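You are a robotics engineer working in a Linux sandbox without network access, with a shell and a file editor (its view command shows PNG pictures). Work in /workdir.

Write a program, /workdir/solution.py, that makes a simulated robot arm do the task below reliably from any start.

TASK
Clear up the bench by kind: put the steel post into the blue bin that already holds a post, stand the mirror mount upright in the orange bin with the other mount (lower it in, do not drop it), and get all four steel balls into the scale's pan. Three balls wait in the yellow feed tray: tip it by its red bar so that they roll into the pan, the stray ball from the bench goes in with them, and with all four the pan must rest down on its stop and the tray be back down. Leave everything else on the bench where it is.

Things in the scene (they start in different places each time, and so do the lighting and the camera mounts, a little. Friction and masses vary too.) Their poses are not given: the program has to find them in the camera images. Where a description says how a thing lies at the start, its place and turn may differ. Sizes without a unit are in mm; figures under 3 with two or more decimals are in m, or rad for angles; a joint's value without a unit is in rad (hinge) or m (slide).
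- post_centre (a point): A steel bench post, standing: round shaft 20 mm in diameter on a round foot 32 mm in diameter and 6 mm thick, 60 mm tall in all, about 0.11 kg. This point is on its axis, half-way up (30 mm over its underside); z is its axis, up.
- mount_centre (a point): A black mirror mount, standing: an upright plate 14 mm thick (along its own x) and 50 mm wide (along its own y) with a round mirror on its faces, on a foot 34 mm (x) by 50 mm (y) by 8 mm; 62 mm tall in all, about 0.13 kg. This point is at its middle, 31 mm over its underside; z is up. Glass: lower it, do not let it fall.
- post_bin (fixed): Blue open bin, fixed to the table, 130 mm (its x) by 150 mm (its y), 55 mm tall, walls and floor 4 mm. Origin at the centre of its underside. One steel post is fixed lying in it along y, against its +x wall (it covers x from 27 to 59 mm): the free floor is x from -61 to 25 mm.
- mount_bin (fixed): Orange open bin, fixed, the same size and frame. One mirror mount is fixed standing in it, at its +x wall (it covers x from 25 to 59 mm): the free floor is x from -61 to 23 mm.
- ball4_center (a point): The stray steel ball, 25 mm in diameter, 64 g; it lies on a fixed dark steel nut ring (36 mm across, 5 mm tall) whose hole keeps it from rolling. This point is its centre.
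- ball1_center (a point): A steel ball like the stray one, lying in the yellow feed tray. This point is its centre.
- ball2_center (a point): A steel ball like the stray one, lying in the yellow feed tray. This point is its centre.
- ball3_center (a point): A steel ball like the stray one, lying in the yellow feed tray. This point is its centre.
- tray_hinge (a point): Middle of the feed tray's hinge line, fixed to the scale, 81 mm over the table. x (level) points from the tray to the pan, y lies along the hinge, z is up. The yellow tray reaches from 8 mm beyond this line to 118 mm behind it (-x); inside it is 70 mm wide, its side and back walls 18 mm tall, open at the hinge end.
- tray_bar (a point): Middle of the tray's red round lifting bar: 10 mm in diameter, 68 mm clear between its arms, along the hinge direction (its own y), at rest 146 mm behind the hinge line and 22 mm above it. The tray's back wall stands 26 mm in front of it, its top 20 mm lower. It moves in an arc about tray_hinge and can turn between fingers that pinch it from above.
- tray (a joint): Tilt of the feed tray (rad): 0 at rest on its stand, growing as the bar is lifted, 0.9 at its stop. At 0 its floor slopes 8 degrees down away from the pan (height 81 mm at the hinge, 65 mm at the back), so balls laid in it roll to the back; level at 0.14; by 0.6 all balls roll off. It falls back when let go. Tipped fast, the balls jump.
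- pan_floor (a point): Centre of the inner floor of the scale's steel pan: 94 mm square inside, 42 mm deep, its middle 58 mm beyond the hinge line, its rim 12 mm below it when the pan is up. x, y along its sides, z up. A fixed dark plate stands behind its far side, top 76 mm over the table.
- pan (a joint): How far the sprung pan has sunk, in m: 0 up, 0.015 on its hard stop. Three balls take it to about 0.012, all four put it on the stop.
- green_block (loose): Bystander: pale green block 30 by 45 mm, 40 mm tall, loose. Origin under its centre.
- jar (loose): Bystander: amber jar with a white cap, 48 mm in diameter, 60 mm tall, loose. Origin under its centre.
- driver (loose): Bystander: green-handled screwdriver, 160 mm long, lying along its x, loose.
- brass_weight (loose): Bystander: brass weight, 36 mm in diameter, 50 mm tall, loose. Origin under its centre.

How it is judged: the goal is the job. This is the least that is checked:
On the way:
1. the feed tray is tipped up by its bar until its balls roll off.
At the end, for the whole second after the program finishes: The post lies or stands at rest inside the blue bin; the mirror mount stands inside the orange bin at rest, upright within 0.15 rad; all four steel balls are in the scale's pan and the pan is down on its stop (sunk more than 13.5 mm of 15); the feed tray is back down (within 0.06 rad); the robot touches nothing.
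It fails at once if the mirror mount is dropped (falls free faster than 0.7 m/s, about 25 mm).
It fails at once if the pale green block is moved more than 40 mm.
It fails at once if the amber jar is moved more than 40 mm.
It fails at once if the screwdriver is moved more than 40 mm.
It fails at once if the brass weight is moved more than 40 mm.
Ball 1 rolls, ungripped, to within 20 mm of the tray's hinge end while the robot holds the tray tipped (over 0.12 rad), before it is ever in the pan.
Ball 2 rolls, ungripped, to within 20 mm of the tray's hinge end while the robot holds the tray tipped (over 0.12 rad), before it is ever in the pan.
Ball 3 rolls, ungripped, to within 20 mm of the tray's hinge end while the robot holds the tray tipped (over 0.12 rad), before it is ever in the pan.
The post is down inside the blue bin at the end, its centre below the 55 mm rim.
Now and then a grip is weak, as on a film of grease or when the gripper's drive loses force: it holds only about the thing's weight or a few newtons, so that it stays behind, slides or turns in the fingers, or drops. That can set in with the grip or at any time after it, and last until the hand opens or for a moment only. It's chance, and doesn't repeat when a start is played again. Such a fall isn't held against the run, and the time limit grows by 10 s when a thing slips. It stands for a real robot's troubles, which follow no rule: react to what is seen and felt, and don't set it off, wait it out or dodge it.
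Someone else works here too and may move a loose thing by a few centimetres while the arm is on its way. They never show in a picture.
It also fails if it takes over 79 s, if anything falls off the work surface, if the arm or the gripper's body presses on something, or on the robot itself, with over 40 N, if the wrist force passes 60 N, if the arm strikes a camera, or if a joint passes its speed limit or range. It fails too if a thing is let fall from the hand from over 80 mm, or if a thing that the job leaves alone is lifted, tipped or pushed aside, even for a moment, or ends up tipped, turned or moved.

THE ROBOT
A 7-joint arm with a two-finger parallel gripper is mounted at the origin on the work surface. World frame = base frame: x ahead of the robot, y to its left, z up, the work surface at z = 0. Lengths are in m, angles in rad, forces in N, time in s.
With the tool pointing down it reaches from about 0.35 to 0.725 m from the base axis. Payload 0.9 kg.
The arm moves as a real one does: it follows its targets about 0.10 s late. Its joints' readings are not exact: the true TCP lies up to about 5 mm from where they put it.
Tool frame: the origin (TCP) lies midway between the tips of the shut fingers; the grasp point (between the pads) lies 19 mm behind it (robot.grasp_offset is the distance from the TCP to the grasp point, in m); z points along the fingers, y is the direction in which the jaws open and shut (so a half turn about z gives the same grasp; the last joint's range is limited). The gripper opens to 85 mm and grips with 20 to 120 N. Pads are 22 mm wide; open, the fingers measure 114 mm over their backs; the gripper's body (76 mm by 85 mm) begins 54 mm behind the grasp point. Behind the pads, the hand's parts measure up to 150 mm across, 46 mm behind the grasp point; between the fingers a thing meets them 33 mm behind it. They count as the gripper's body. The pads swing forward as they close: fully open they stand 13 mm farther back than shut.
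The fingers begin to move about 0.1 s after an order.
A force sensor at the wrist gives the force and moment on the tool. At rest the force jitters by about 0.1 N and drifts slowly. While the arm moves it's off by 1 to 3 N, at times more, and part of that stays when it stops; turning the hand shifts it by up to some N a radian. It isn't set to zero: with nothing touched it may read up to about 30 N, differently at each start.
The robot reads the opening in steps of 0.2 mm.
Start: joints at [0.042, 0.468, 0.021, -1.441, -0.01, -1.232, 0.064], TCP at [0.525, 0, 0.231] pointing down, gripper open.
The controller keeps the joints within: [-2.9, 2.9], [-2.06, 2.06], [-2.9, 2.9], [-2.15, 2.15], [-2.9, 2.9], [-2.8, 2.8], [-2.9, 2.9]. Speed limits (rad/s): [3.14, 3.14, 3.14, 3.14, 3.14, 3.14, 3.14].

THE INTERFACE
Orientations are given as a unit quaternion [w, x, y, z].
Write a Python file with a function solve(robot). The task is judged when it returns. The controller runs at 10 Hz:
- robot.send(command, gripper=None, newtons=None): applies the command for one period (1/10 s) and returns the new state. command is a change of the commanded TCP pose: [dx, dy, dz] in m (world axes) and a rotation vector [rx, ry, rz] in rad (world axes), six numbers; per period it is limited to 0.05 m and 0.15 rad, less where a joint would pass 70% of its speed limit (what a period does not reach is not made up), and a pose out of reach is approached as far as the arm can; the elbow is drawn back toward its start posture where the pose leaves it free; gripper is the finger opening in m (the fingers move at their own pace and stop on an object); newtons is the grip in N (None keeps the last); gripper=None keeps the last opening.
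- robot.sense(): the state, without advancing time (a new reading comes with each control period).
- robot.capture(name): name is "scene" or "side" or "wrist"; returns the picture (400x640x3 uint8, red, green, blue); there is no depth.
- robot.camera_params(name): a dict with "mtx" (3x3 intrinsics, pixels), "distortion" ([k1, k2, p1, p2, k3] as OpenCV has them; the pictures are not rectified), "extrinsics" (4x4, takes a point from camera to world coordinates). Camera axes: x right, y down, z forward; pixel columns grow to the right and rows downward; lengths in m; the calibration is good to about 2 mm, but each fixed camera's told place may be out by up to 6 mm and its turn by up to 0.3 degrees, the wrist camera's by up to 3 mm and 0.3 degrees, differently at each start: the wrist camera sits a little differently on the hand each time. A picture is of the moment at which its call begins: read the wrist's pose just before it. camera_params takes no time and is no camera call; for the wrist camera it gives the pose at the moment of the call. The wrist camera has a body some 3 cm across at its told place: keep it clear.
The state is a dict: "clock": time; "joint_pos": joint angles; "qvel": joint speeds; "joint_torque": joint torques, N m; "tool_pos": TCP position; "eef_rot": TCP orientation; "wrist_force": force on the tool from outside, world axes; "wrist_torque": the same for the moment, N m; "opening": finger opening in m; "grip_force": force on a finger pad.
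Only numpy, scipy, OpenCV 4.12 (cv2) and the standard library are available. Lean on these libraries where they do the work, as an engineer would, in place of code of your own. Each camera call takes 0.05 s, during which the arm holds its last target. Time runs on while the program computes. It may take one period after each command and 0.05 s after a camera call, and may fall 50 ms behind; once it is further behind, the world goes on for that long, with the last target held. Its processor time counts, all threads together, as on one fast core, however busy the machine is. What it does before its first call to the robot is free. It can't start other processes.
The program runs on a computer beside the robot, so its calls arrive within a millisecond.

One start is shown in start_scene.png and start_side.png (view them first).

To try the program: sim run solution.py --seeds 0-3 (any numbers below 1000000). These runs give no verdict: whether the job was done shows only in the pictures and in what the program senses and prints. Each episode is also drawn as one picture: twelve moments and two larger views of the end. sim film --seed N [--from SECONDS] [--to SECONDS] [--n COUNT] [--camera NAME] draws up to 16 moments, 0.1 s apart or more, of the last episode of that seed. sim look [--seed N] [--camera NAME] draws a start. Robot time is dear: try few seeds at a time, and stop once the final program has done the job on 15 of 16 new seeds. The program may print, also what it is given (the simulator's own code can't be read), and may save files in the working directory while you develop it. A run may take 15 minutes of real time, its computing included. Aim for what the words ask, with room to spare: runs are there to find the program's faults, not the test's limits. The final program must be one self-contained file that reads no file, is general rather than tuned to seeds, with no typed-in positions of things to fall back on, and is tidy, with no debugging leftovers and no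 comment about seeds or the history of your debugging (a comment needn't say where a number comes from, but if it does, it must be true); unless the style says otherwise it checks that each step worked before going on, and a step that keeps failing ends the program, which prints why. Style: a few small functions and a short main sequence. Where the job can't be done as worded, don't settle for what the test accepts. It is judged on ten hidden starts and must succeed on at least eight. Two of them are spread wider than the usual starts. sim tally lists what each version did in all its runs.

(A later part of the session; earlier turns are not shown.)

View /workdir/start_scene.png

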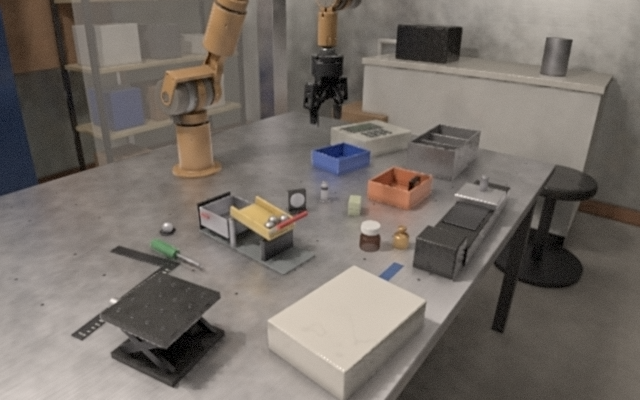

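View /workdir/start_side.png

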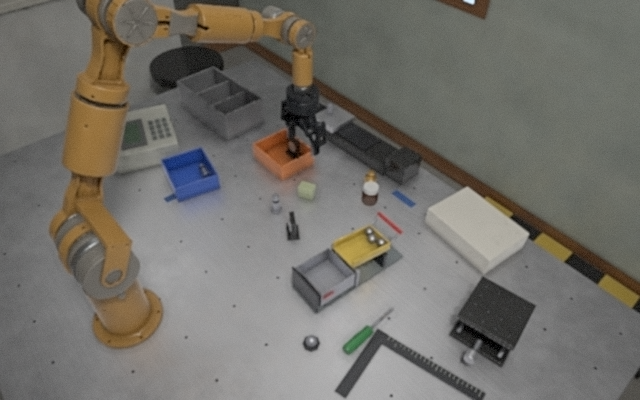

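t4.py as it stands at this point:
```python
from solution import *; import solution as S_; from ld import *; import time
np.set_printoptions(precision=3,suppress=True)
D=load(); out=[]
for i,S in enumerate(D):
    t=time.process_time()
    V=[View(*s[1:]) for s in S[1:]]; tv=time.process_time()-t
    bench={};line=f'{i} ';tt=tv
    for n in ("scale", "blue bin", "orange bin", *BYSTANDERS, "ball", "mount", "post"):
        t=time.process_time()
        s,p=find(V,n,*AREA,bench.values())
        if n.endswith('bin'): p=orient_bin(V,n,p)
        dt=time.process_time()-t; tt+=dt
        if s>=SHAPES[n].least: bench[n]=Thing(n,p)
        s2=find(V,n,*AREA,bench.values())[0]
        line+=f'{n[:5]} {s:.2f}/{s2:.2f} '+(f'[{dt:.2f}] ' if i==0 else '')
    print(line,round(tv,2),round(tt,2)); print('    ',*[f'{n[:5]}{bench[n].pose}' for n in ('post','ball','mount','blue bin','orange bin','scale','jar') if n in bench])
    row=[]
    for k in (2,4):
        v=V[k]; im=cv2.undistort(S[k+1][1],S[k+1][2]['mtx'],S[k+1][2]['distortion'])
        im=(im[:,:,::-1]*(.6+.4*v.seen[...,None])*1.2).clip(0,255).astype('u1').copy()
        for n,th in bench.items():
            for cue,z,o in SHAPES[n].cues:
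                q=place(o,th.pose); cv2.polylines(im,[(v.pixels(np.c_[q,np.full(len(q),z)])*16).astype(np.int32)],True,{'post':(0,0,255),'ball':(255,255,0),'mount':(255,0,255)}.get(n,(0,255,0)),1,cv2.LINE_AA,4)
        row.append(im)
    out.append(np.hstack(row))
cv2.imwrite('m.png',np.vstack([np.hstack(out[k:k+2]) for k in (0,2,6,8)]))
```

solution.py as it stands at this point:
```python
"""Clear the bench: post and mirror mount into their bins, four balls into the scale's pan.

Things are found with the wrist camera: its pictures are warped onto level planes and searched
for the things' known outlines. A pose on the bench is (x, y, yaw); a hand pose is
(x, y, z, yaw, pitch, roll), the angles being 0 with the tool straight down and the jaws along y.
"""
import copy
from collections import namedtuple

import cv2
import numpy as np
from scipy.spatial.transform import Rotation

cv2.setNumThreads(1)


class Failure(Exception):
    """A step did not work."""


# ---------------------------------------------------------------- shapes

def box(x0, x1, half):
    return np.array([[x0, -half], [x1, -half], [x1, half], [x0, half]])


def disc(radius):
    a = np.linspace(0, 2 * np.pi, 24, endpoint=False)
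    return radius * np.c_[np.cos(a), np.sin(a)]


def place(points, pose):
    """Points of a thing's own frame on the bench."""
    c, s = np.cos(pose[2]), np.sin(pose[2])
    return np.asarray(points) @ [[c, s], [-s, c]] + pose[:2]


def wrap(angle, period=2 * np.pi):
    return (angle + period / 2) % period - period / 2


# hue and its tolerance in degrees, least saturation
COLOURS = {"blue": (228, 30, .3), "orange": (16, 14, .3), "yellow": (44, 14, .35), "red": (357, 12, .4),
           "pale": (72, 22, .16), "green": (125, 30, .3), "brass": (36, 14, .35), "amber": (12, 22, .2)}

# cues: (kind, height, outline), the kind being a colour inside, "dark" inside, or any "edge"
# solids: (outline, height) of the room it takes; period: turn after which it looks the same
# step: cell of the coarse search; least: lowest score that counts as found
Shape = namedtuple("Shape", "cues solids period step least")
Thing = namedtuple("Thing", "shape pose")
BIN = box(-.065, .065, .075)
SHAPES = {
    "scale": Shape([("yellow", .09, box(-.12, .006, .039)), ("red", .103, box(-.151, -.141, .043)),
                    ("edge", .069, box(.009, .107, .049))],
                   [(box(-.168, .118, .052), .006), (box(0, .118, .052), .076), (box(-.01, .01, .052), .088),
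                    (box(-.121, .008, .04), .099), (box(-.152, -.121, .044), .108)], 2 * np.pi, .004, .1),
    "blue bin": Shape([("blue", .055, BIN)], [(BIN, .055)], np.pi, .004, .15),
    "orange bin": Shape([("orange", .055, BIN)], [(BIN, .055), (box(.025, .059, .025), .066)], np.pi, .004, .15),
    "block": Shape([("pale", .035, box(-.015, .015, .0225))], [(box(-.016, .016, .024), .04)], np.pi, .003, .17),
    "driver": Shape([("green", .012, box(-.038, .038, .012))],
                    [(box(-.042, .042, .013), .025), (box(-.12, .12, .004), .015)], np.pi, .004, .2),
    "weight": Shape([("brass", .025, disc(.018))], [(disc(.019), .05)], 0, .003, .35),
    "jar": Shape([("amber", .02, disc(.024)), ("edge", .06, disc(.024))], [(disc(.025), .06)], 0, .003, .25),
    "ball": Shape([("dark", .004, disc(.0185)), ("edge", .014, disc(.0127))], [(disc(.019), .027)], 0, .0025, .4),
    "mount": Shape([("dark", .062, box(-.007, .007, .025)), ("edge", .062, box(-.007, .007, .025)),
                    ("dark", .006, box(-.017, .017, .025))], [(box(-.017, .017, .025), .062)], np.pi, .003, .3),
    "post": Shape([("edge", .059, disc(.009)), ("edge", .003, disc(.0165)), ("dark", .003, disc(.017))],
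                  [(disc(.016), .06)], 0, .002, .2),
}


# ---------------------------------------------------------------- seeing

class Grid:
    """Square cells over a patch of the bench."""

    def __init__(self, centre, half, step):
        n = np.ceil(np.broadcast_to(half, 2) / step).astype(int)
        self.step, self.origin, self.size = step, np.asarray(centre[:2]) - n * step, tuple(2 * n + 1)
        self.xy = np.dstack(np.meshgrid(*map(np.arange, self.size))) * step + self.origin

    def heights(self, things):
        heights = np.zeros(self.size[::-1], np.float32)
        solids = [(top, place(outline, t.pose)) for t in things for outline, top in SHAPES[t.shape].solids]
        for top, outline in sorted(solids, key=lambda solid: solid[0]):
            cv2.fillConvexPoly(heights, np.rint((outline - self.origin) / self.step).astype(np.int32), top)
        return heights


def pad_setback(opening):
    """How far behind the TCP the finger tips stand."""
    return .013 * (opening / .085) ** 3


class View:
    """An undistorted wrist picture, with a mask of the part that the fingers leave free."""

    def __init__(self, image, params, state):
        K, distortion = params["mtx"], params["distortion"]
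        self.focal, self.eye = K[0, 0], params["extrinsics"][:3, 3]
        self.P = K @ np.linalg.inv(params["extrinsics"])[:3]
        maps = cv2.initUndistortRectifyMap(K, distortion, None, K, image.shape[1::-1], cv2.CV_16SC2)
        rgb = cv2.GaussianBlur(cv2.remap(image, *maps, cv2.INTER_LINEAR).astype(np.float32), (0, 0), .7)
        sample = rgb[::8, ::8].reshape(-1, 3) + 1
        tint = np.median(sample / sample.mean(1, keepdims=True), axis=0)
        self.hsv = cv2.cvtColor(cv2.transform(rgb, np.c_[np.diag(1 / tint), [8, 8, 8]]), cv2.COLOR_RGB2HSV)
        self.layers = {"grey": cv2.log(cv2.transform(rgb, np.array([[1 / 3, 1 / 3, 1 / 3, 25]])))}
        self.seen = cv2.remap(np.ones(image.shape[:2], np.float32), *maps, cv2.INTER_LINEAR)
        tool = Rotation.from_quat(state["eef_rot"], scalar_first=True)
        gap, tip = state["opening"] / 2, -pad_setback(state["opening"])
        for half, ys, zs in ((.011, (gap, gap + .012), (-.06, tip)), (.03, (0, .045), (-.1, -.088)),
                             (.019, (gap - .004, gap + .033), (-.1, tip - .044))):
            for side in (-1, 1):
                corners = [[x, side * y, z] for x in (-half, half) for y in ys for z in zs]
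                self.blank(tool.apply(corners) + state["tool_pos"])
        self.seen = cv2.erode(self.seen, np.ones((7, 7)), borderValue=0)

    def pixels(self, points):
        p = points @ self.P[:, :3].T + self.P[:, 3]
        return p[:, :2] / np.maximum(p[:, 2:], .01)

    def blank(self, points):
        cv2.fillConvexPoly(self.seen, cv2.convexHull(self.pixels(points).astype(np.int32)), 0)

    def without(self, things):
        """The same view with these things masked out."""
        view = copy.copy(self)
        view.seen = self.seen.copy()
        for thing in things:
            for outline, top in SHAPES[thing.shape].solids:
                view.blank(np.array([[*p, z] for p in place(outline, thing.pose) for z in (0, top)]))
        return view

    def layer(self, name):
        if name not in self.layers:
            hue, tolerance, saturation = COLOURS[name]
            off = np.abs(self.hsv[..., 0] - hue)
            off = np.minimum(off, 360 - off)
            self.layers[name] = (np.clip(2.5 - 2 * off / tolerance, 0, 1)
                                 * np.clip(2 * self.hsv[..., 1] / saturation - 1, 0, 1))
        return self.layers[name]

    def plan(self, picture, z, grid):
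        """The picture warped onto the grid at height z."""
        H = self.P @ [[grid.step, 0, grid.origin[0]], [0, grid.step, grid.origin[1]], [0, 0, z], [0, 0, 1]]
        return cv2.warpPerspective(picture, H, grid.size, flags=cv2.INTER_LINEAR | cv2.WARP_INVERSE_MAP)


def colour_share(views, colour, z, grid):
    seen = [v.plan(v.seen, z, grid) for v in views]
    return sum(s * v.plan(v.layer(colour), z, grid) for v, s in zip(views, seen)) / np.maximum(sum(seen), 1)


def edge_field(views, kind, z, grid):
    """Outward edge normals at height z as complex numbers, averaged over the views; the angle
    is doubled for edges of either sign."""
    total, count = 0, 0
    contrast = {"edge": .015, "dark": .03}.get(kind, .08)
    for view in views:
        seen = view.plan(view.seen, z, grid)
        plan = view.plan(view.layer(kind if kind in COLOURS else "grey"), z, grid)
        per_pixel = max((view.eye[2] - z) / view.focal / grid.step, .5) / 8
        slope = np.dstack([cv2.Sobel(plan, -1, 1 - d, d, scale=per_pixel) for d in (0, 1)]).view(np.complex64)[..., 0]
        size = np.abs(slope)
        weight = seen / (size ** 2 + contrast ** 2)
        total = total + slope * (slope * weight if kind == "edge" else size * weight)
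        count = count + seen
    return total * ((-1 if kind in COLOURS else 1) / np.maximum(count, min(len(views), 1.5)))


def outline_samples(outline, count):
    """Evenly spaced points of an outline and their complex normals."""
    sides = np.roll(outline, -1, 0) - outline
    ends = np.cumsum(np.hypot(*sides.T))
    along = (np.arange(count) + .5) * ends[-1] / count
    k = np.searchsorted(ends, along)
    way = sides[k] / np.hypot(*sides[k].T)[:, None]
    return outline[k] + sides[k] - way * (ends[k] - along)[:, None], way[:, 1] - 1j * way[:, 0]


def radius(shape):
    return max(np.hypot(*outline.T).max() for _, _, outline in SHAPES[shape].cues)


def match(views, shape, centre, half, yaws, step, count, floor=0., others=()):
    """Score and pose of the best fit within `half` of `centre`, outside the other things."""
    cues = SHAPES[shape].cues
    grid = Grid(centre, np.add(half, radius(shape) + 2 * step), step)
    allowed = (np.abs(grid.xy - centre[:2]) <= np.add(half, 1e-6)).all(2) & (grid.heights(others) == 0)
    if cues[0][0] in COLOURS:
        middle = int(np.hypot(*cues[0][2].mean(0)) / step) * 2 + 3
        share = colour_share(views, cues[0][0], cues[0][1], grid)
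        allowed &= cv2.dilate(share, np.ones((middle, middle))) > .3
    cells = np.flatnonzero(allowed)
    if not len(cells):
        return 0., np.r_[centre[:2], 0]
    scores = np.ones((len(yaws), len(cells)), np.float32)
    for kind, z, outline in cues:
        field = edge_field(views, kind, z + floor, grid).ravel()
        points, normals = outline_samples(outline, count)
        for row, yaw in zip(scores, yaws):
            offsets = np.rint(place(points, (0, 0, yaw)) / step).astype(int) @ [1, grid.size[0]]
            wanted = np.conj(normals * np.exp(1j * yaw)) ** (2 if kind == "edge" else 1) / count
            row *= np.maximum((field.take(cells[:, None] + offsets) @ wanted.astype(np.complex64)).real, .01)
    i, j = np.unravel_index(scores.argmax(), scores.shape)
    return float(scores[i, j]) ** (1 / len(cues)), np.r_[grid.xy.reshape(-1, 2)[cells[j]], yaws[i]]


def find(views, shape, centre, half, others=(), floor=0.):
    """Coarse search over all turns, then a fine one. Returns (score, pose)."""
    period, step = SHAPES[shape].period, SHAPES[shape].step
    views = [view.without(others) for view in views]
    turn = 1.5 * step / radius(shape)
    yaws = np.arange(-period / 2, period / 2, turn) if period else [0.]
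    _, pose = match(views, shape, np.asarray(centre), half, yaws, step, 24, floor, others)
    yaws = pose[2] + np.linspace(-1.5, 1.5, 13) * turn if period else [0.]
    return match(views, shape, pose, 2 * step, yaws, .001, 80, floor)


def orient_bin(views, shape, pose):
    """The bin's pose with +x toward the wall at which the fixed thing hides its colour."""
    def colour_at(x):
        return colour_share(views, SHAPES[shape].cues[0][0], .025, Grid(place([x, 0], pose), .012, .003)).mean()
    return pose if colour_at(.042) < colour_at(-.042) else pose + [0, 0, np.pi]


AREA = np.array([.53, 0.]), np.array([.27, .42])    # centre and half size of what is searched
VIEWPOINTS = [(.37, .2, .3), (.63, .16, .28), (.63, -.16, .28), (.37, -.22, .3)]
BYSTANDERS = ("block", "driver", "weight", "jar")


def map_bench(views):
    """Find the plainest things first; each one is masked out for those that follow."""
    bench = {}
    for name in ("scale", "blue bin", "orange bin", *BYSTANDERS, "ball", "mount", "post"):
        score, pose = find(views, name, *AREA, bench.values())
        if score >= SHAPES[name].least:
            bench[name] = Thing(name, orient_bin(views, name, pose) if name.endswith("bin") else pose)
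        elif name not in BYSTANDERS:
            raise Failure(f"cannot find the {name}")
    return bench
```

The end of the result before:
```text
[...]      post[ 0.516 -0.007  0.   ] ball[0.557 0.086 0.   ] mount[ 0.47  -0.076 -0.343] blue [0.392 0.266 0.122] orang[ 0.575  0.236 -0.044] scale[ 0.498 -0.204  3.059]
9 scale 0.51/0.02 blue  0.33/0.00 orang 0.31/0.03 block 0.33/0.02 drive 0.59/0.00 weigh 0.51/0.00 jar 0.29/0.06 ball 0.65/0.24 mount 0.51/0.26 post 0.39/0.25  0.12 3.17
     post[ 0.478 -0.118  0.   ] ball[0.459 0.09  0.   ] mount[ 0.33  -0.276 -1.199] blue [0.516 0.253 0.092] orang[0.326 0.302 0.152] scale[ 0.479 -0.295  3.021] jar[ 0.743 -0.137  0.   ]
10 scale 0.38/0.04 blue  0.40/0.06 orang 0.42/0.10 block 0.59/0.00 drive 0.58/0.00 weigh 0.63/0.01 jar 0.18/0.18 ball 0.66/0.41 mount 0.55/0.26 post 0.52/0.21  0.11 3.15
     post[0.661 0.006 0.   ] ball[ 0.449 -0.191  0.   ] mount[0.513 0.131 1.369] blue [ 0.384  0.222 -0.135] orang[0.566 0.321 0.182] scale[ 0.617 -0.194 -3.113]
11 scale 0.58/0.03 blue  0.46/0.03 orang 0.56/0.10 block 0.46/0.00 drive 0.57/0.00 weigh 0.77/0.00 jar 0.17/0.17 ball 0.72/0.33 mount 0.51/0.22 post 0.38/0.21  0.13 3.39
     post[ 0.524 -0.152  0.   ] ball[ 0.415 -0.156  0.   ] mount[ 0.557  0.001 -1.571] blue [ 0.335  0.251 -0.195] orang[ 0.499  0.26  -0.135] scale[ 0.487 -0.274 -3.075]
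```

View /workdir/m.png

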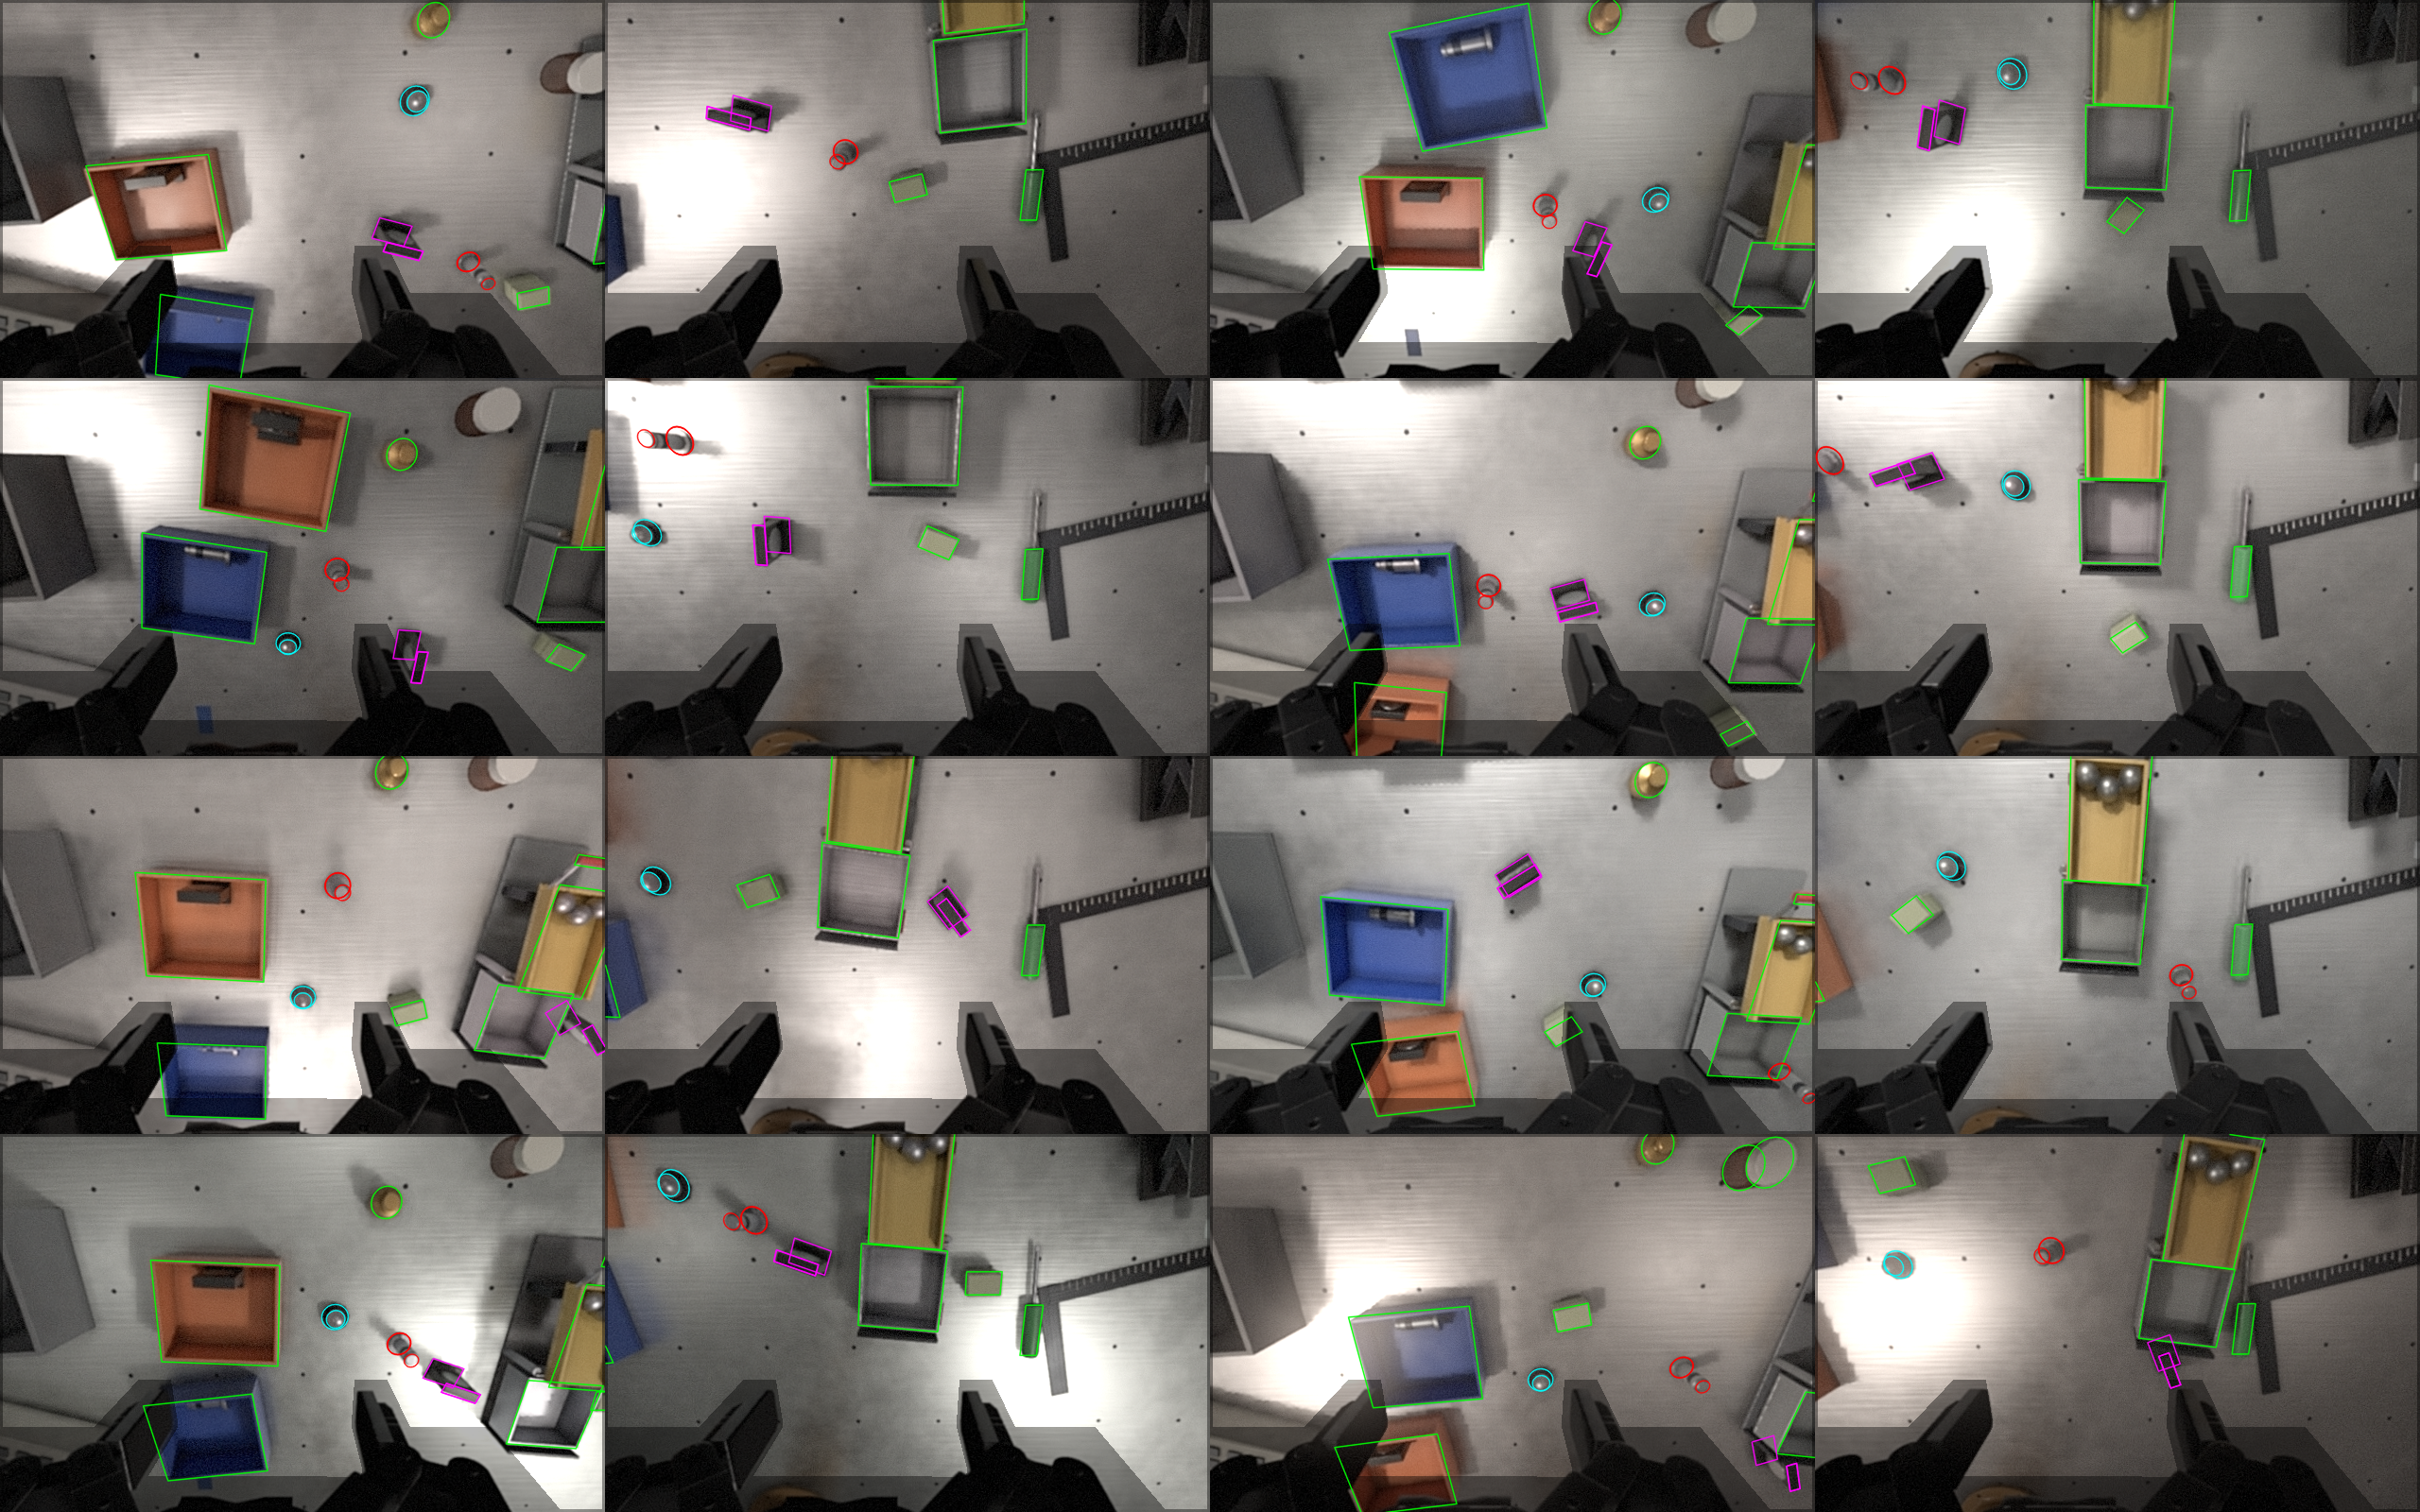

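```bash
cd /workdir; python3 - <<'E'
s=open('solution.py').read()
s=s.replace('''def match(views, shape, centre, half, yaws, step, count, floor=0., others=()):
    """Score and pose of the best fit within `half` of `centre`, outside the other things."""''','''def match(views, shape, centre, half, yaws, step, count, floor=0., others=()):
    """Yield (score, pose) of the distinct fits within `half` of `centre`, the best first."""''')
s=s.replace('''    if not len(cells):
        return 0., np.r_[centre[:2], 0]
''','''    if not len(cells):
        return
''')
a=s.index("    i, j = np.unravel_index(scores.argmax()"); b=s.index("def orient_bin")
s=s[:a]+'''    xy = grid.xy.reshape(-1, 2)[cells]
    while scores.any():
        i, j = np.unravel_index(scores.argmax(), scores.shape)
        yield float(scores[i, j]) ** (1 / len(cues)), np.r_[xy[j], yaws[i]]
        alike = np.abs(wrap(yaws - yaws[i], SHAPES[shape].period or 1)) < .5
        scores[np.ix_(alike, np.hypot(*(xy - xy[j]).T) < .02)] = 0


def find(views, shape, centre, half, others=(), floor=0.):
    """Coarse search over all turns, then a fine one around its best fits. Returns (score, pose)."""
    period, step = SHAPES[shape].period, SHAPES[shape].step
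    views = [view.without(others) for view in views]
    turn = 1.5 * step / radius(shape)
    yaws = np.arange(-period / 2, period / 2, turn) if period else np.zeros(1)
    nearby = np.linspace(-1.5, 1.5, 13) * turn if period else np.zeros(1)
    rough = list(islice(match(views, shape, np.asarray(centre), half, yaws, step, 24, floor, others), 3))
    fine = [fit for score, pose in rough if score > .65 * rough[0][0]
            for fit in islice(match(views, shape, pose, 2 * step, pose[2] + nearby, .001, 80, floor), 1)]
    return max(fine, key=lambda fit: fit[0], default=(0., None))


'''+s[b:]
s=s.replace("from collections import namedtuple\n","from collections import namedtuple\nfrom itertools import islice\n")
s=s.replace('[("amber", .02, disc(.024)), ("edge", .06, disc(.024))], [(disc(.025), .06)], 0, .003, .25)','[("edge", .06, disc(.024)), ("amber", .01, disc(.024))], [(disc(.025), .06)], 0, .003, .2)')
s=s.replace('''                  [(disc(.016), .06)], 0, .002, .2),
''','''                  [(disc(.016), .06)], 0, .002, .2),
    "loose ball": Shape([("edge", .0125, disc(.0125))], [(disc(.0125), .025)], 0, .002, .3),
    "bar": Shape([("red", .103, box(-.005, .005, .043))], [], np.pi, .002, .3),
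''')
s+='''

# ---------------------------------------------------------------- moving

DOWN = Rotation.from_rotvec([np.pi, 0, 0])
HOVER = .14     # TCP height at which the empty hand clears everything
SQUEEZE = 25    # grip, N


class Slip(Failure):
    """The thing is no longer between the fingers."""


def orientation(pose):
    return Rotation.from_euler("ZYX", pose[3:]) * DOWN


class Arm:
    """The robot, its commanded hand pose, and the width of the thing that it should be holding."""

    def __init__(self, robot):
        self.robot, self.state = robot, robot.sense()
        turn = Rotation.from_quat(self.state["eef_rot"], scalar_first=True) * DOWN.inv()
        self.pose = np.r_[self.state["tool_pos"], turn.as_euler("ZYX")]
        self.opening, self.holding, self.zero = None, None, self.state["wrist_force"]

    def step(self, pose):
        turn = (orientation(pose) * orientation(self.pose).inv()).as_rotvec()
        self.state = self.robot.send([*(pose - self.pose)[:3], *turn], gripper=self.opening, newtons=SQUEEZE)
        self.pose = np.array(pose)
        if self.holding and self.state["opening"] < .6 * self.holding:
            self.holding = None
            raise Slip("it slipped from the fingers")

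    def wait(self, periods):
        for _ in range(periods):
            self.step(self.pose)

    def tare(self):
        self.zero = self.state["wrist_force"]

    def force(self):
        return np.subtract(self.state["wrist_force"], self.zero)

    def move(self, pose, speed=.35, limit=20):
        """Straight move with a soft start and stop; backs off if it meets more than `limit` N."""
        start, pose = self.pose, np.r_[pose, np.zeros(6 - len(pose))]
        way, turn = np.linalg.norm((pose - start)[:3]), np.linalg.norm((pose - start)[3:])
        periods = max(way / speed, turn / 1.4, .01) * 10
        pace = np.convolve(np.ones(int(np.ceil(periods))), [1, 2, 2, 1] if periods > 1.5 else [1, 1])
        trail = [start] * 3
        for share in np.cumsum(pace) / pace.sum():
            trail.append(start + share * (pose - start))
            self.step(trail[-1])
            if np.linalg.norm(self.force()) > limit:
                self.step(trail[-3])
                self.step(trail[-4])
                raise Failure("the hand ran into something")

    def rise(self, z, speed=.25):
        self.move(np.r_[self.pose[:2], max(z, self.pose[2]), self.pose[3:]], speed, np.inf)

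    def travel(self, pose):
        self.rise(min(HOVER, pose[2]) if np.hypot(*(pose[:2] - self.pose[:2])) < .01 else HOVER)
        self.move(pose)

    def settle(self):
        """Come to rest, and make up what the controller has left out of the commands."""
        self.wait(2)
        for _ in range(3):
            actual = Rotation.from_quat(self.state["eef_rot"], scalar_first=True)
            lag = wrap((actual * DOWN.inv()).as_euler("ZYX") - self.pose[3:])
            error = np.r_[self.state["tool_pos"] - self.pose[:3], lag]
            if np.linalg.norm(error[:3]) < .004 and np.linalg.norm(lag) < .03:
                return self.tare()
            goal, self.pose = self.pose, self.pose + error
            self.move(goal)
            self.wait(3)
        raise Failure("the hand cannot reach its pose")

    def look(self):
        self.settle()
        state, params = self.robot.sense(), self.robot.camera_params("wrist")
        return View(self.robot.capture("wrist"), params, state)

    def touch(self, lowest):
        """Feel the way down; returns the height of the contact, or None if there was none."""
        self.wait(2)
        self.tare()
        while self.pose[2] > lowest:
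            self.step(self.pose - [0, 0, .0015, 0, 0, 0])
            if self.force()[2] > 4:
                z = self.state["tool_pos"][2]
                self.step(np.r_[self.pose[:2], z, self.pose[3:]])
                return z

    def close(self, width):
        self.opening = 0.
        self.wait(2)
        for _ in range(10):
            before = self.state["opening"]
            self.wait(1)
            if before - self.state["opening"] < .0005:
                break
        if abs(self.state["opening"] - width) > .005:
            raise Failure(f"the fingers closed to {self.state['opening'] * 1000:.0f} mm")
        self.holding = width

    def open(self, opening):
        self.holding, self.opening = None, opening
        for _ in range(8):
            self.wait(1)
            if self.state["opening"] > opening - .004:
                break


def facing(yaw, xy):
    """Of the two hand yaws that give the same grasp, the one nearer the last joint's middle."""
    bearing = np.arctan2(xy[1], xy[0])
    return bearing + wrap(yaw - bearing, np.pi)


def survey(arm):
    arm.opening = .085
    views = []
    for viewpoint in VIEWPOINTS:
        arm.travel(np.array(viewpoint))
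        views.append(arm.look())
    return views


# ---------------------------------------------------------------- picking and placing

# turn: hand yaw relative to the thing (None: any); z: height of the finger tips over its support
Grip = namedtuple("Grip", "turn width opening z")
GRIPS = {
    "post": [Grip(None, .02, .048, .02)],
    "mount": [Grip(0, .05, .076, .022), Grip(np.pi / 2, .014, .044, .022)],
    "ball": [Grip(None, .025, .054, .0075)],
}


def others(bench, name):
    return [thing for key, thing in bench.items() if key != name]


def clearance(things, xy, yaws, grip):
    """For each hand yaw, the least gap between the open hand at the grasp and the things around."""
    grid = Grid(xy, .11, .003)
    heights = grid.heights(things)
    around, tops = grid.xy[heights > 0] - xy, heights[heights > 0]
    gap = grip.opening / 2
    parts = ((.012, gap + .013, 0), (.019, gap + .022, .035), (.02, gap + .034, .055), (.04, .044, .07))
    return np.array([min(np.hypot(*np.maximum(np.abs(place(around[tops > grip.z + z - .005], (0, 0, -yaw))) - (x, y), 0).T)
                         .min(initial=.03) for x, y, z in parts) for yaw in yaws])


def choose_grip(arm, bench, name):
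    """The grip and hand yaw with ample room that takes the least turning."""
    shape, pose = bench[name]
    options = []
    for rank, grip in enumerate(GRIPS[shape]):
        yaws = arm.pose[3] + np.arange(-24, 25) * np.pi / 24 if grip.turn is None else \\
            pose[2] + grip.turn + np.arange(-3, 4) * np.pi
        yaws = yaws[np.abs(yaws - np.arctan2(pose[1], pose[0])) < 2.1]
        room = np.minimum(clearance(others(bench, name), pose[:2], yaws, grip), .022)
        options += zip(room - .002 * np.abs(yaws - arm.pose[3]) - .01 * rank, yaws, [grip] * len(yaws))
    _, yaw, grip = max(options, key=lambda option: option[0])
    return yaw, grip


def relocate(view, bench, name, half):
    """Update a thing's pose from a close view; returns how far it was off, None if it is not seen."""
    shape, old = bench[name]
    score, pose = find([view], shape, old[:2], half, others(bench, name))
    if score < SHAPES[shape].least:
        return None
    bench[name] = Thing(shape, pose)
    turned = abs(wrap(pose[2] - old[2], SHAPES[shape].period or 1))
    return np.hypot(*(pose - old)[:2]) + turned * radius(shape)


def approach(arm, bench, name):
    """Come down to just above a thing, following it if it has been moved. Returns the grip."""
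    near = False
    for _ in range(6):
        shape, pose = bench[name]
        yaw, grip = choose_grip(arm, bench, name)
        arm.opening = grip.opening
        if near and abs(yaw - arm.pose[3]) < .3:
            arm.move([*pose[:2], SHAPES[shape].solids[0][1] + .02, yaw], .2)
        else:
            arm.rise(HOVER)
            arm.move([*pose[:2], HOVER, yaw])
        view = arm.look()
        low = arm.pose[2] < HOVER - .01
        for other in BYSTANDERS:
            if not low and other in bench and np.hypot(*(bench[other].pose - pose)[:2]) < .14:
                relocate(view, bench, other, .05)
        off = relocate(view, bench, name, .06)
        if off is None and not low:
            break
        near = off is not None and off < (.008 if low else .015)
        if near and low:
            pose = bench[name].pose
            yaw += 0 if grip.turn is None else wrap(pose[2] + grip.turn - yaw, np.pi)
            arm.move([*pose[:2], arm.pose[2], yaw])
            return grip
    raise Failure(f"lost sight of the {name}")


def pick(arm, bench, name):
    """Grasp a thing; returns the grip and the TCP height at which it rests on the bench."""
    grip = approach(arm, bench, name)
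    xy, yaw, z = arm.pose[:2], arm.pose[3], grip.z
    if z < .015:    # too close to the bench for the arm's readings: feel for it first
        setback = pad_setback(grip.opening)
        arm.move([*xy, .008 - setback, yaw], .12)
        contact = arm.touch(-.01 - setback)
        if contact is None:
            raise Failure("did not feel the bench")
        z += contact + setback
    arm.move([*xy, z, yaw], .12, np.inf if grip.z < .015 else 20)
    arm.close(grip.width)
    return grip, z


def carry(arm, bench, name, z, xy, yaw):
    """Lift the thing clear of all that lies along the way and take it over `xy`."""
    along = np.linspace(arm.pose[:2], xy, 20)
    top = max(Grid(p, .045, .005).heights(others(bench, name)).max() for p in along)
    arm.rise(z + top + .025, .15)
    arm.move([*xy, arm.pose[2], yaw], .3)


def put_in_bin(arm, bench, name, bin_name):
    """Stand a thing on the bin's free floor and let go once the floor carries it."""
    pose = bench[bin_name].pose
    spot = place([-.019, 0], pose)
    grip, z = pick(arm, bench, name)
    carry(arm, bench, name, z, spot, facing(pose[2], spot))
    arm.move([*spot, z + .03, arm.pose[3]], .12, 8)
    if arm.touch(z - .008) is None:
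        raise Failure("did not feel the bin's floor")
    arm.open(grip.width + .024)
    arm.rise(HOVER)
    shape = bench.pop(name).shape
    score, _ = find([arm.look()], shape, spot, .02, floor=.004)
    print(name, "in bin", score)


def put_in_pan(arm, bench):
    pose = bench["scale"].pose
    spot = place([.062, 0], pose)
    grip, z = pick(arm, bench, "ball")
    carry(arm, bench, "ball", z, spot, facing(pose[2], spot))
    arm.move([*spot, grip.z + .03, arm.pose[3]], .12)
    arm.open(.038)
    arm.rise(HOVER)
    bench.pop("ball")


# ---------------------------------------------------------------- the tray

BAR = np.array([-.146, .022])   # from the hinge: along the tray, up
HINGE_Z = .081


def tip_tray(arm, bench):
    """Pinch the bar, swing it up about the hinge and back, yielding to forces along the radius."""
    pose = bench["scale"].pose
    ahead = np.array([np.cos(pose[2]), np.sin(pose[2]), 0])
    bar = np.r_[place([BAR[0], 0], pose), HINGE_Z + BAR[1]]
    yaw = facing(pose[2] + np.pi / 2, bar)
    lean = np.clip((np.hypot(*bar[:2]) - .7) / .33, .08, .45)    # leaning back extends the reach
    angles = [yaw, 0, lean * np.sign(np.sin(yaw - pose[2]))]
    fingers = orientation(np.r_[bar, angles]).apply([0, 0, 1])
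    arm.opening = .028
    arm.travel(np.r_[bar - .045 * fingers, angles])
    score, seen = find([arm.look()], "bar", bar[:2], .025)
    if score < SHAPES["bar"].least:
        raise Failure("cannot see the tray's bar")
    bar += ahead * (ahead[:2] @ (seen[:2] - bar[:2]))
    arm.move(np.r_[bar - .015 * fingers, angles], .15)
    arm.move(np.r_[bar + .014 * fingers, angles], .08, 10)
    arm.settle()
    try:
        arm.close(.01)
        hinge, reach = arm.pose[:3] - BAR[0] * ahead - [0, 0, BAR[1]], np.hypot(*BAR)
        for tilt in np.r_[0, 0, .01, np.linspace(.03, .68, 28), [.68] * 4, np.linspace(.66, .03, 14), .01, 0]:
            angle = tilt + np.arctan2(BAR[1], -BAR[0])
            outward = np.sin(angle) * np.array([0, 0, 1]) - np.cos(angle) * ahead
            pull = arm.force() @ outward
            reach += np.clip(5e-5 * (pull - np.clip(pull, -3, 3)), -.001, .001)
            arm.step(np.r_[hinge + reach * outward, angles])
            if np.linalg.norm(arm.force()) > 35:
                raise Failure("the tray resists")
        arm.wait(1)
    finally:
        arm.open(.028)
        arm.move(np.r_[arm.pose[:3] - .05 * fingers, angles], .15, np.inf)


def view_scale(arm, bench):
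    """A picture from straight above the pan."""
    spot = place([.05, 0], bench["scale"].pose)
    arm.opening = .085
    arm.travel(np.r_[place([-.07, 0], np.r_[spot, arm.pose[3]]), .17, arm.pose[3]])
    return arm.look()


def solve(robot):
    arm = Arm(robot)
    bench = map_bench([arm.look()] + survey(arm))
    print(bench)
    put_in_pan(arm, bench)
    put_in_bin(arm, bench, "post", "blue bin")
    put_in_bin(arm, bench, "mount", "orange bin")
    tip_tray(arm, bench)
    view_scale(arm, bench)
'''
open('solution.py','w').write(s)
E
cat > hook.py <<'E'

# ---- dev hook
import pickle, time, traceback, zlib
np.set_printoptions(precision=4,suppress=True,linewidth=200)
_solve=solve; _find=find; LOG=dict(shots=[],steps=[],finds=[]); _R=[None]
def find(views,shape,centre,half,others=(),floor=0.):
    r=_find(views,shape,centre,half,others,floor)
    LOG['finds'].append((len(LOG['shots']),len(views),shape,np.array(centre),half,list(map(tuple,others)),floor,r))
    if VERBOSE: print(f"  t={_R[0].sense()['clock']:.1f} shot{len(LOG['shots'])-1} {shape} {r[0]:.2f}",r[1], '' if r[1] is None or len(views)>2 else ((r[1][:2]-centre[:2])*1000).round(1))
    return r
class Spy:
    def __init__(s,r): s.r=r; s.grasp_offset=r.grasp_offset
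    def sense(s): return s.r.sense()
    def camera_params(s,n): s.p=s.r.camera_params(n); s.st=s.r.sense(); return s.p
    def capture(s,n): im=s.r.capture(n); LOG['shots'].append((n,im,s.p,s.st)); return im
    def send(s,c,**k): st=s.r.send(c,**k); LOG['steps'].append((c,k,st)); return st
def solve(robot):
    _R[0]=robot
    name='data/run_%s_%d.pkl'%(TAG,time.time_ns()//1000%10**9); print(name)
    try: _solve(Spy(robot))
    except Exception: print(traceback.format_exc()[-900:])
    finally: pickle.dump(LOG,open(name,'wb'))
E
cat > dev.sh <<'E'
#!/bin/bash
# dev.sh tag seeds [verbose] [extra file]
(cat solution.py; echo; echo "TAG='$1'; VERBOSE=${3:-1}"; [ -n "$4" ] && cat $4; cat hook.py) > dev.py
sim run dev.py --seeds $2 | tee data/out_$1.txt
E
chmod +x dev.sh; OPENBLAS_NUM_THREADS=1 python3 t4.py | cut -c1-250; time ./dev.sh a 1
```

```text
0 scale 0.57/0.03 [1.21] blue  0.37/0.00 [0.24] orang 0.41/0.12 [0.31] block 0.53/0.00 [0.17] drive 0.55/0.00 [0.16] weigh 0.65/0.00 [0.17] jar 0.21/0.13 [0.44] ball 0.90/0.37 [0.30] mount 0.63/0.23 [0.89] post 0.47/0.22 [0.62]  0.22 4.73
     post[ 0.43  -0.121  0.   ] ball[ 0.667 -0.013  0.   ] mount[ 0.482  0.001 -0.268] blue [ 0.317  0.292 -0.195] orang[0.538 0.313 0.092] scale[ 0.579 -0.281 -3.027] jar[ 0.697 -0.187  0.   ]
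1 scale 0.56/0.04 blue  0.57/0.07 orang 0.56/0.08 block 0.41/0.00 drive 0.57/0.00 weigh 0.54/0.00 jar 0.31/0.09 ball 0.73/0.34 mount 0.55/0.26 post 0.45/0.23  0.15 3.34
     post[0.523 0.085 0.   ] ball[ 0.531 -0.072  0.   ] mount[0.47  0.018 1.257] blue [0.691 0.177 0.182] orang[ 0.516  0.245 -0.014] scale[ 0.506 -0.22   3.116] jar[ 0.753 -0.102  0.   ]
2 scale 0.52/0.06 blue  0.61/0.05 orang 0.57/0.11 block 0.62/0.00 drive 0.58/0.00 weigh 0.65/0.00 jar 0.37/0.09 ball 0.72/0.35 mount 0.63/0.28 post 0.33/0.27  0.12 3.69
     post[0.544 0.083 0.   ] ball[0.425 0.154 0.   ] mount[ 0.423 -0.027 -1.645] blue [ 0.533  0.26  -0.165] orang[ 0.688  0.166 -0.18 ] scale[ 0.603 -0.214 -3.142] jar[ 0.739 -0.075  0.   ]
3 scale 0.59/0.04 blue  0.58/0.02 orang 0.32/0.07 block 0.47/0.00 drive 0.50/0.00 weigh 0.76/0.00 jar 0.23/0.10 ball 0.78/0.31 mount 0.69/0.32 post 0.29/0.23  0.12 2.57
     post[0.52  0.166 0.   ] ball[ 0.49  -0.073  0.   ] mount[0.507 0.049 0.29 ] blue [0.515 0.281 0.046] orang[0.311 0.301 1.437] scale[ 0.51  -0.212  3.126] jar[ 0.773 -0.085  0.   ]
4 scale 0.43/0.04 blue  0.46/0.03 orang 0.54/0.08 block 0.44/0.00 drive 0.59/0.00 weigh 0.65/0.00 jar 0.35/0.11 ball 0.60/0.43 mount 0.51/0.23 post 0.48/0.23  0.08 1.98
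     post[0.59  0.163 0.   ] ball[ 0.428 -0.304  0.   ] mount[ 0.454 -0.022 -0.975] blue [ 0.339  0.289 -0.15 ] orang[ 0.522  0.314 -0.105] scale[ 0.599 -0.191 -3.151] jar[ 0.742 -0.111  0.   ]
5 scale 0.57/0.03 blue  0.47/0.07 orang 0.53/0.02 block 0.59/0.00 drive 0.51/0.00 weigh 0.78/0.00 jar 0.36/0.10 ball 0.86/0.42 mount 0.57/0.29 post 0.43/0.24  0.08 2.04
     post[0.448 0.052 0.   ] ball[ 0.521 -0.059  0.   ] mount[ 0.538  0.027 -1.645] blue [ 0.65   0.276 -0.059] orang[ 0.449  0.267 -0.18 ] scale[ 0.558 -0.175 -3.151] jar[ 0.726 -0.073  0.   ]
6 scale 0.58/0.03 blue  0.51/0.02 orang 0.54/0.11 block 0.57/0.00 drive 0.60/0.00 weigh 0.57/0.00 jar 0.28/0.08 ball 0.73/0.40 mount 0.68/0.23 post 0.49/0.24  0.08 2.17
     post[0.631 0.085 0.   ] ball[0.466 0.132 0.   ] mount[ 0.431 -0.263 -0.901] blue [ 0.355  0.261 -0.044] orang[ 0.585  0.253 -0.059] scale[ 0.52  -0.162  3.002] jar[ 0.767 -0.087  0.   ]
7 scale 0.55/0.04 blue  0.56/0.11 orang 0.42/0.08 block 0.56/0.01 drive 0.57/0.00 weigh 0.69/0.00 jar 0.21/0.12 ball 0.76/0.37 mount 0.73/0.33 post 0.38/0.22  0.12 3.66
     post[ 0.329 -0.302  0.   ] ball[0.486 0.014 0.   ] mount[0.644 0.124 0.55 ] blue [ 0.554  0.29  -0.105] orang[0.367 0.272 0.137] scale[ 0.483 -0.193  3.078] jar[ 0.769 -0.127  0.   ]
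8 scale 0.60/0.04 blue  0.64/0.05 orang 0.61/0.11 block 0.47/0.00 drive 0.55/0.00 weigh 0.78/0.00 jar 0.28/0.09 ball 0.85/0.35 mount 0.64/0.24 post 0.45/0.22  0.12 3.37
     post[ 0.516 -0.007  0.   ] ball[0.557 0.086 0.   ] mount[ 0.47  -0.076 -0.343] blue [0.392 0.266 0.122] orang[ 0.575  0.236 -0.044] scale[ 0.498 -0.204  3.059] jar[ 0.756 -0.118  0.   ]
9 scale 0.51/0.03 blue  0.33/0.00 orang 0.31/0.04 block 0.33/0.03 drive 0.59/0.00 weigh 0.51/0.00 jar 0.32/0.08 ball 0.65/0.27 mount 0.51/0.26 post 0.39/0.25  0.12 3.17
     post[ 0.478 -0.118  0.   ] ball[0.459 0.09  0.   ] mount[ 0.33  -0.276 -1.199] blue [0.516 0.253 0.092] orang[0.326 0.302 0.152] scale[ 0.479 -0.295  3.021] jar[ 0.743 -0.142  0.   ]
10 scale 0.38/0.04 blue  0.40/0.06 orang 0.42/0.10 block 0.59/0.00 drive 0.58/0.00 weigh 0.63/0.01 jar 0.39/0.11 ball 0.66/0.41 mount 0.55/0.26 post 0.52/0.22  0.13 3.68
     post[0.661 0.006 0.   ] ball[ 0.449 -0.191  0.   ] mount[0.513 0.131 1.369] blue [ 0.384  0.222 -0.135] orang[0.566 0.321 0.182] scale[ 0.617 -0.194 -3.113] jar[ 0.732 -0.108  0.   ]
11 scale 0.58/0.04 blue  0.46/0.03 orang 0.56/0.10 block 0.46/0.00 drive 0.57/0.00 weigh 0.77/0.00 jar 0.39/0.08 ball 0.72/0.33 mount 0.51/0.23 post 0.38/0.21  0.1 3.01
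     post[ 0.524 -0.152  0.   ] ball[ 0.415 -0.156  0.   ] mount[ 0.557  0.001 -1.571] blue [ 0.335  0.251 -0.195] orang[ 0.499  0.26  -0.135] scale[ 0.487 -0.274 -3.075] jar[ 0.731 -0.096  0.   ]
seed 1: ran (23.07 s, 0.92 s of it while the program computed)
  peaks (forces smoothed over 0.04 s; joint_speed as a share of its limit): {'wrist_N': 20.27, 'joint_speed': 0.38}
  printed:
    data/run_a_163016806.pkl
      t=6.9 shot4 scale 0.49 [ 0.506  -0.22    3.1067] 
      t=6.9 shot4 blue bin 0.56 [0.692  0.177  0.1824] 
      t=7.0 shot4 orange bin 0.45 [ 0.516   0.245  -0.0292] 
      t=7.0 shot4 block 0.28 [ 0.346  -0.218   0.7589] 
      t=7.1 shot4 driver 0.55 [ 0.369  -0.38    0.0478] 
      t=7.1 shot4 weight 0.64 [0.76  0.027 0.   ] 
      t=7.2 shot4 jar 0.36 [ 0.752 -0.1    0.   ] 
      t=7.2 shot4 ball 0.67 [ 0.5325 -0.0715  0.    ] 
      t=7.4 shot4 mount 0.54 [0.469  0.019  1.2573] 
      t=7.6 shot4 post 0.44 [0.523 0.085 0.   ] 
    {'scale': Thing(shape='scale', pose=array([ 0.506 , -0.22  ,  3.1067])), 'blue bin': Thing(shape='blue bin', pose=array([0.692 , 0.177 , 0.1824])), 'orange bin': Thing(shape='orange bin', pose=array([ 0.516 ,  0.245 , -0.0292])), 'block': Thing(shape='block', pose=array([ 0.346 , -0.218 ,  0.7589])), 'driver': Thing(shape='driver', pose=array([ 0.369 , -0.38  ,  0.0478])), 'weight': Thing(shape='weight', pose=array([0.76 , 0.027, 0.   ])), 'jar': Thing(shape='jar', pose=array([ 0.752, -0.1  ,  0.   ])), 'ball': Thing(shape='ball', pose=array([ 0.5325, -0.0715,  0.    ])), 'mount': Thing(shape='mount', pose=array([0.469 , 0.019 , 1.2573])), 'post': Thing(shape='post', pose=array([0.523, 0.085, 0.   ]))}
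      t=9.1 shot5 ball 0.77 [ 0.532  -0.0725  0.    ] [-0.5 -1. ]
      t=10.2 shot6 ball 0.56 [ 0.532  -0.0725  0.    ] [0. 0.]
      t=18.8 shot7 post 0.48 [0.525 0.084 0.   ] [ 2. -1.]
      t=19.8 shot8 post 0.42 [0.524 0.084 0.   ] [-1.  0.]
    t))
             ~~~~~~^^^^^^^^^^^^
      File "/workdir/dev.py", line 567, in solve
        put_in_bin(arm, bench, "post", "blue bin")
        ~~~~~~~~~~^^^^^^^^^^^^^^^^^^^^^^^^^^^^^^^^
      File "/workdir/dev.py", line 491, in put_in_bin
        carry(arm, bench, name, z, spot, facing(pose[2], spot))
        ~~~~~^^^^^^^^^^^^^^^^^^^^^^^^^^^^^^^^^^^^^^^^^^^^^^^^^^
      File "/workdir/dev.py", line 482, in carry
        arm.rise(z + top + .025, .15)
        ~~~~~~~~^^^^^^^^^^^^^^^^^^^^^
      File "/workdir/dev.py", line 311, in rise
        self.move(np.r_[self.pose[:2], max(z, self.pose[2]), self.pose[3:]], speed, np.inf)
        ~~~~~~~~~^^^^^^^^^^^^^^^^^^^^^^^^^^^^^^^^^^^^^^^^^^^^^^^^^^^^^^^^^^^^^^^^^^^^^^^^^^
      File "/workdir/dev.py", line 304, in move
        self.step(trail[-1])
        ~~~~~~~~~^^^^^^^^^^^
      File "/workdir/dev.py", line 283, in step
        raise Slip("it slipped from the fingers")
    program.Slip: it slipped from the fingers
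seed 1 drawn, picture: /workdir/pics/film_14_1.png
1 run

real	2m2.269s
user	0m0.113s
sys	0m0.032s
```

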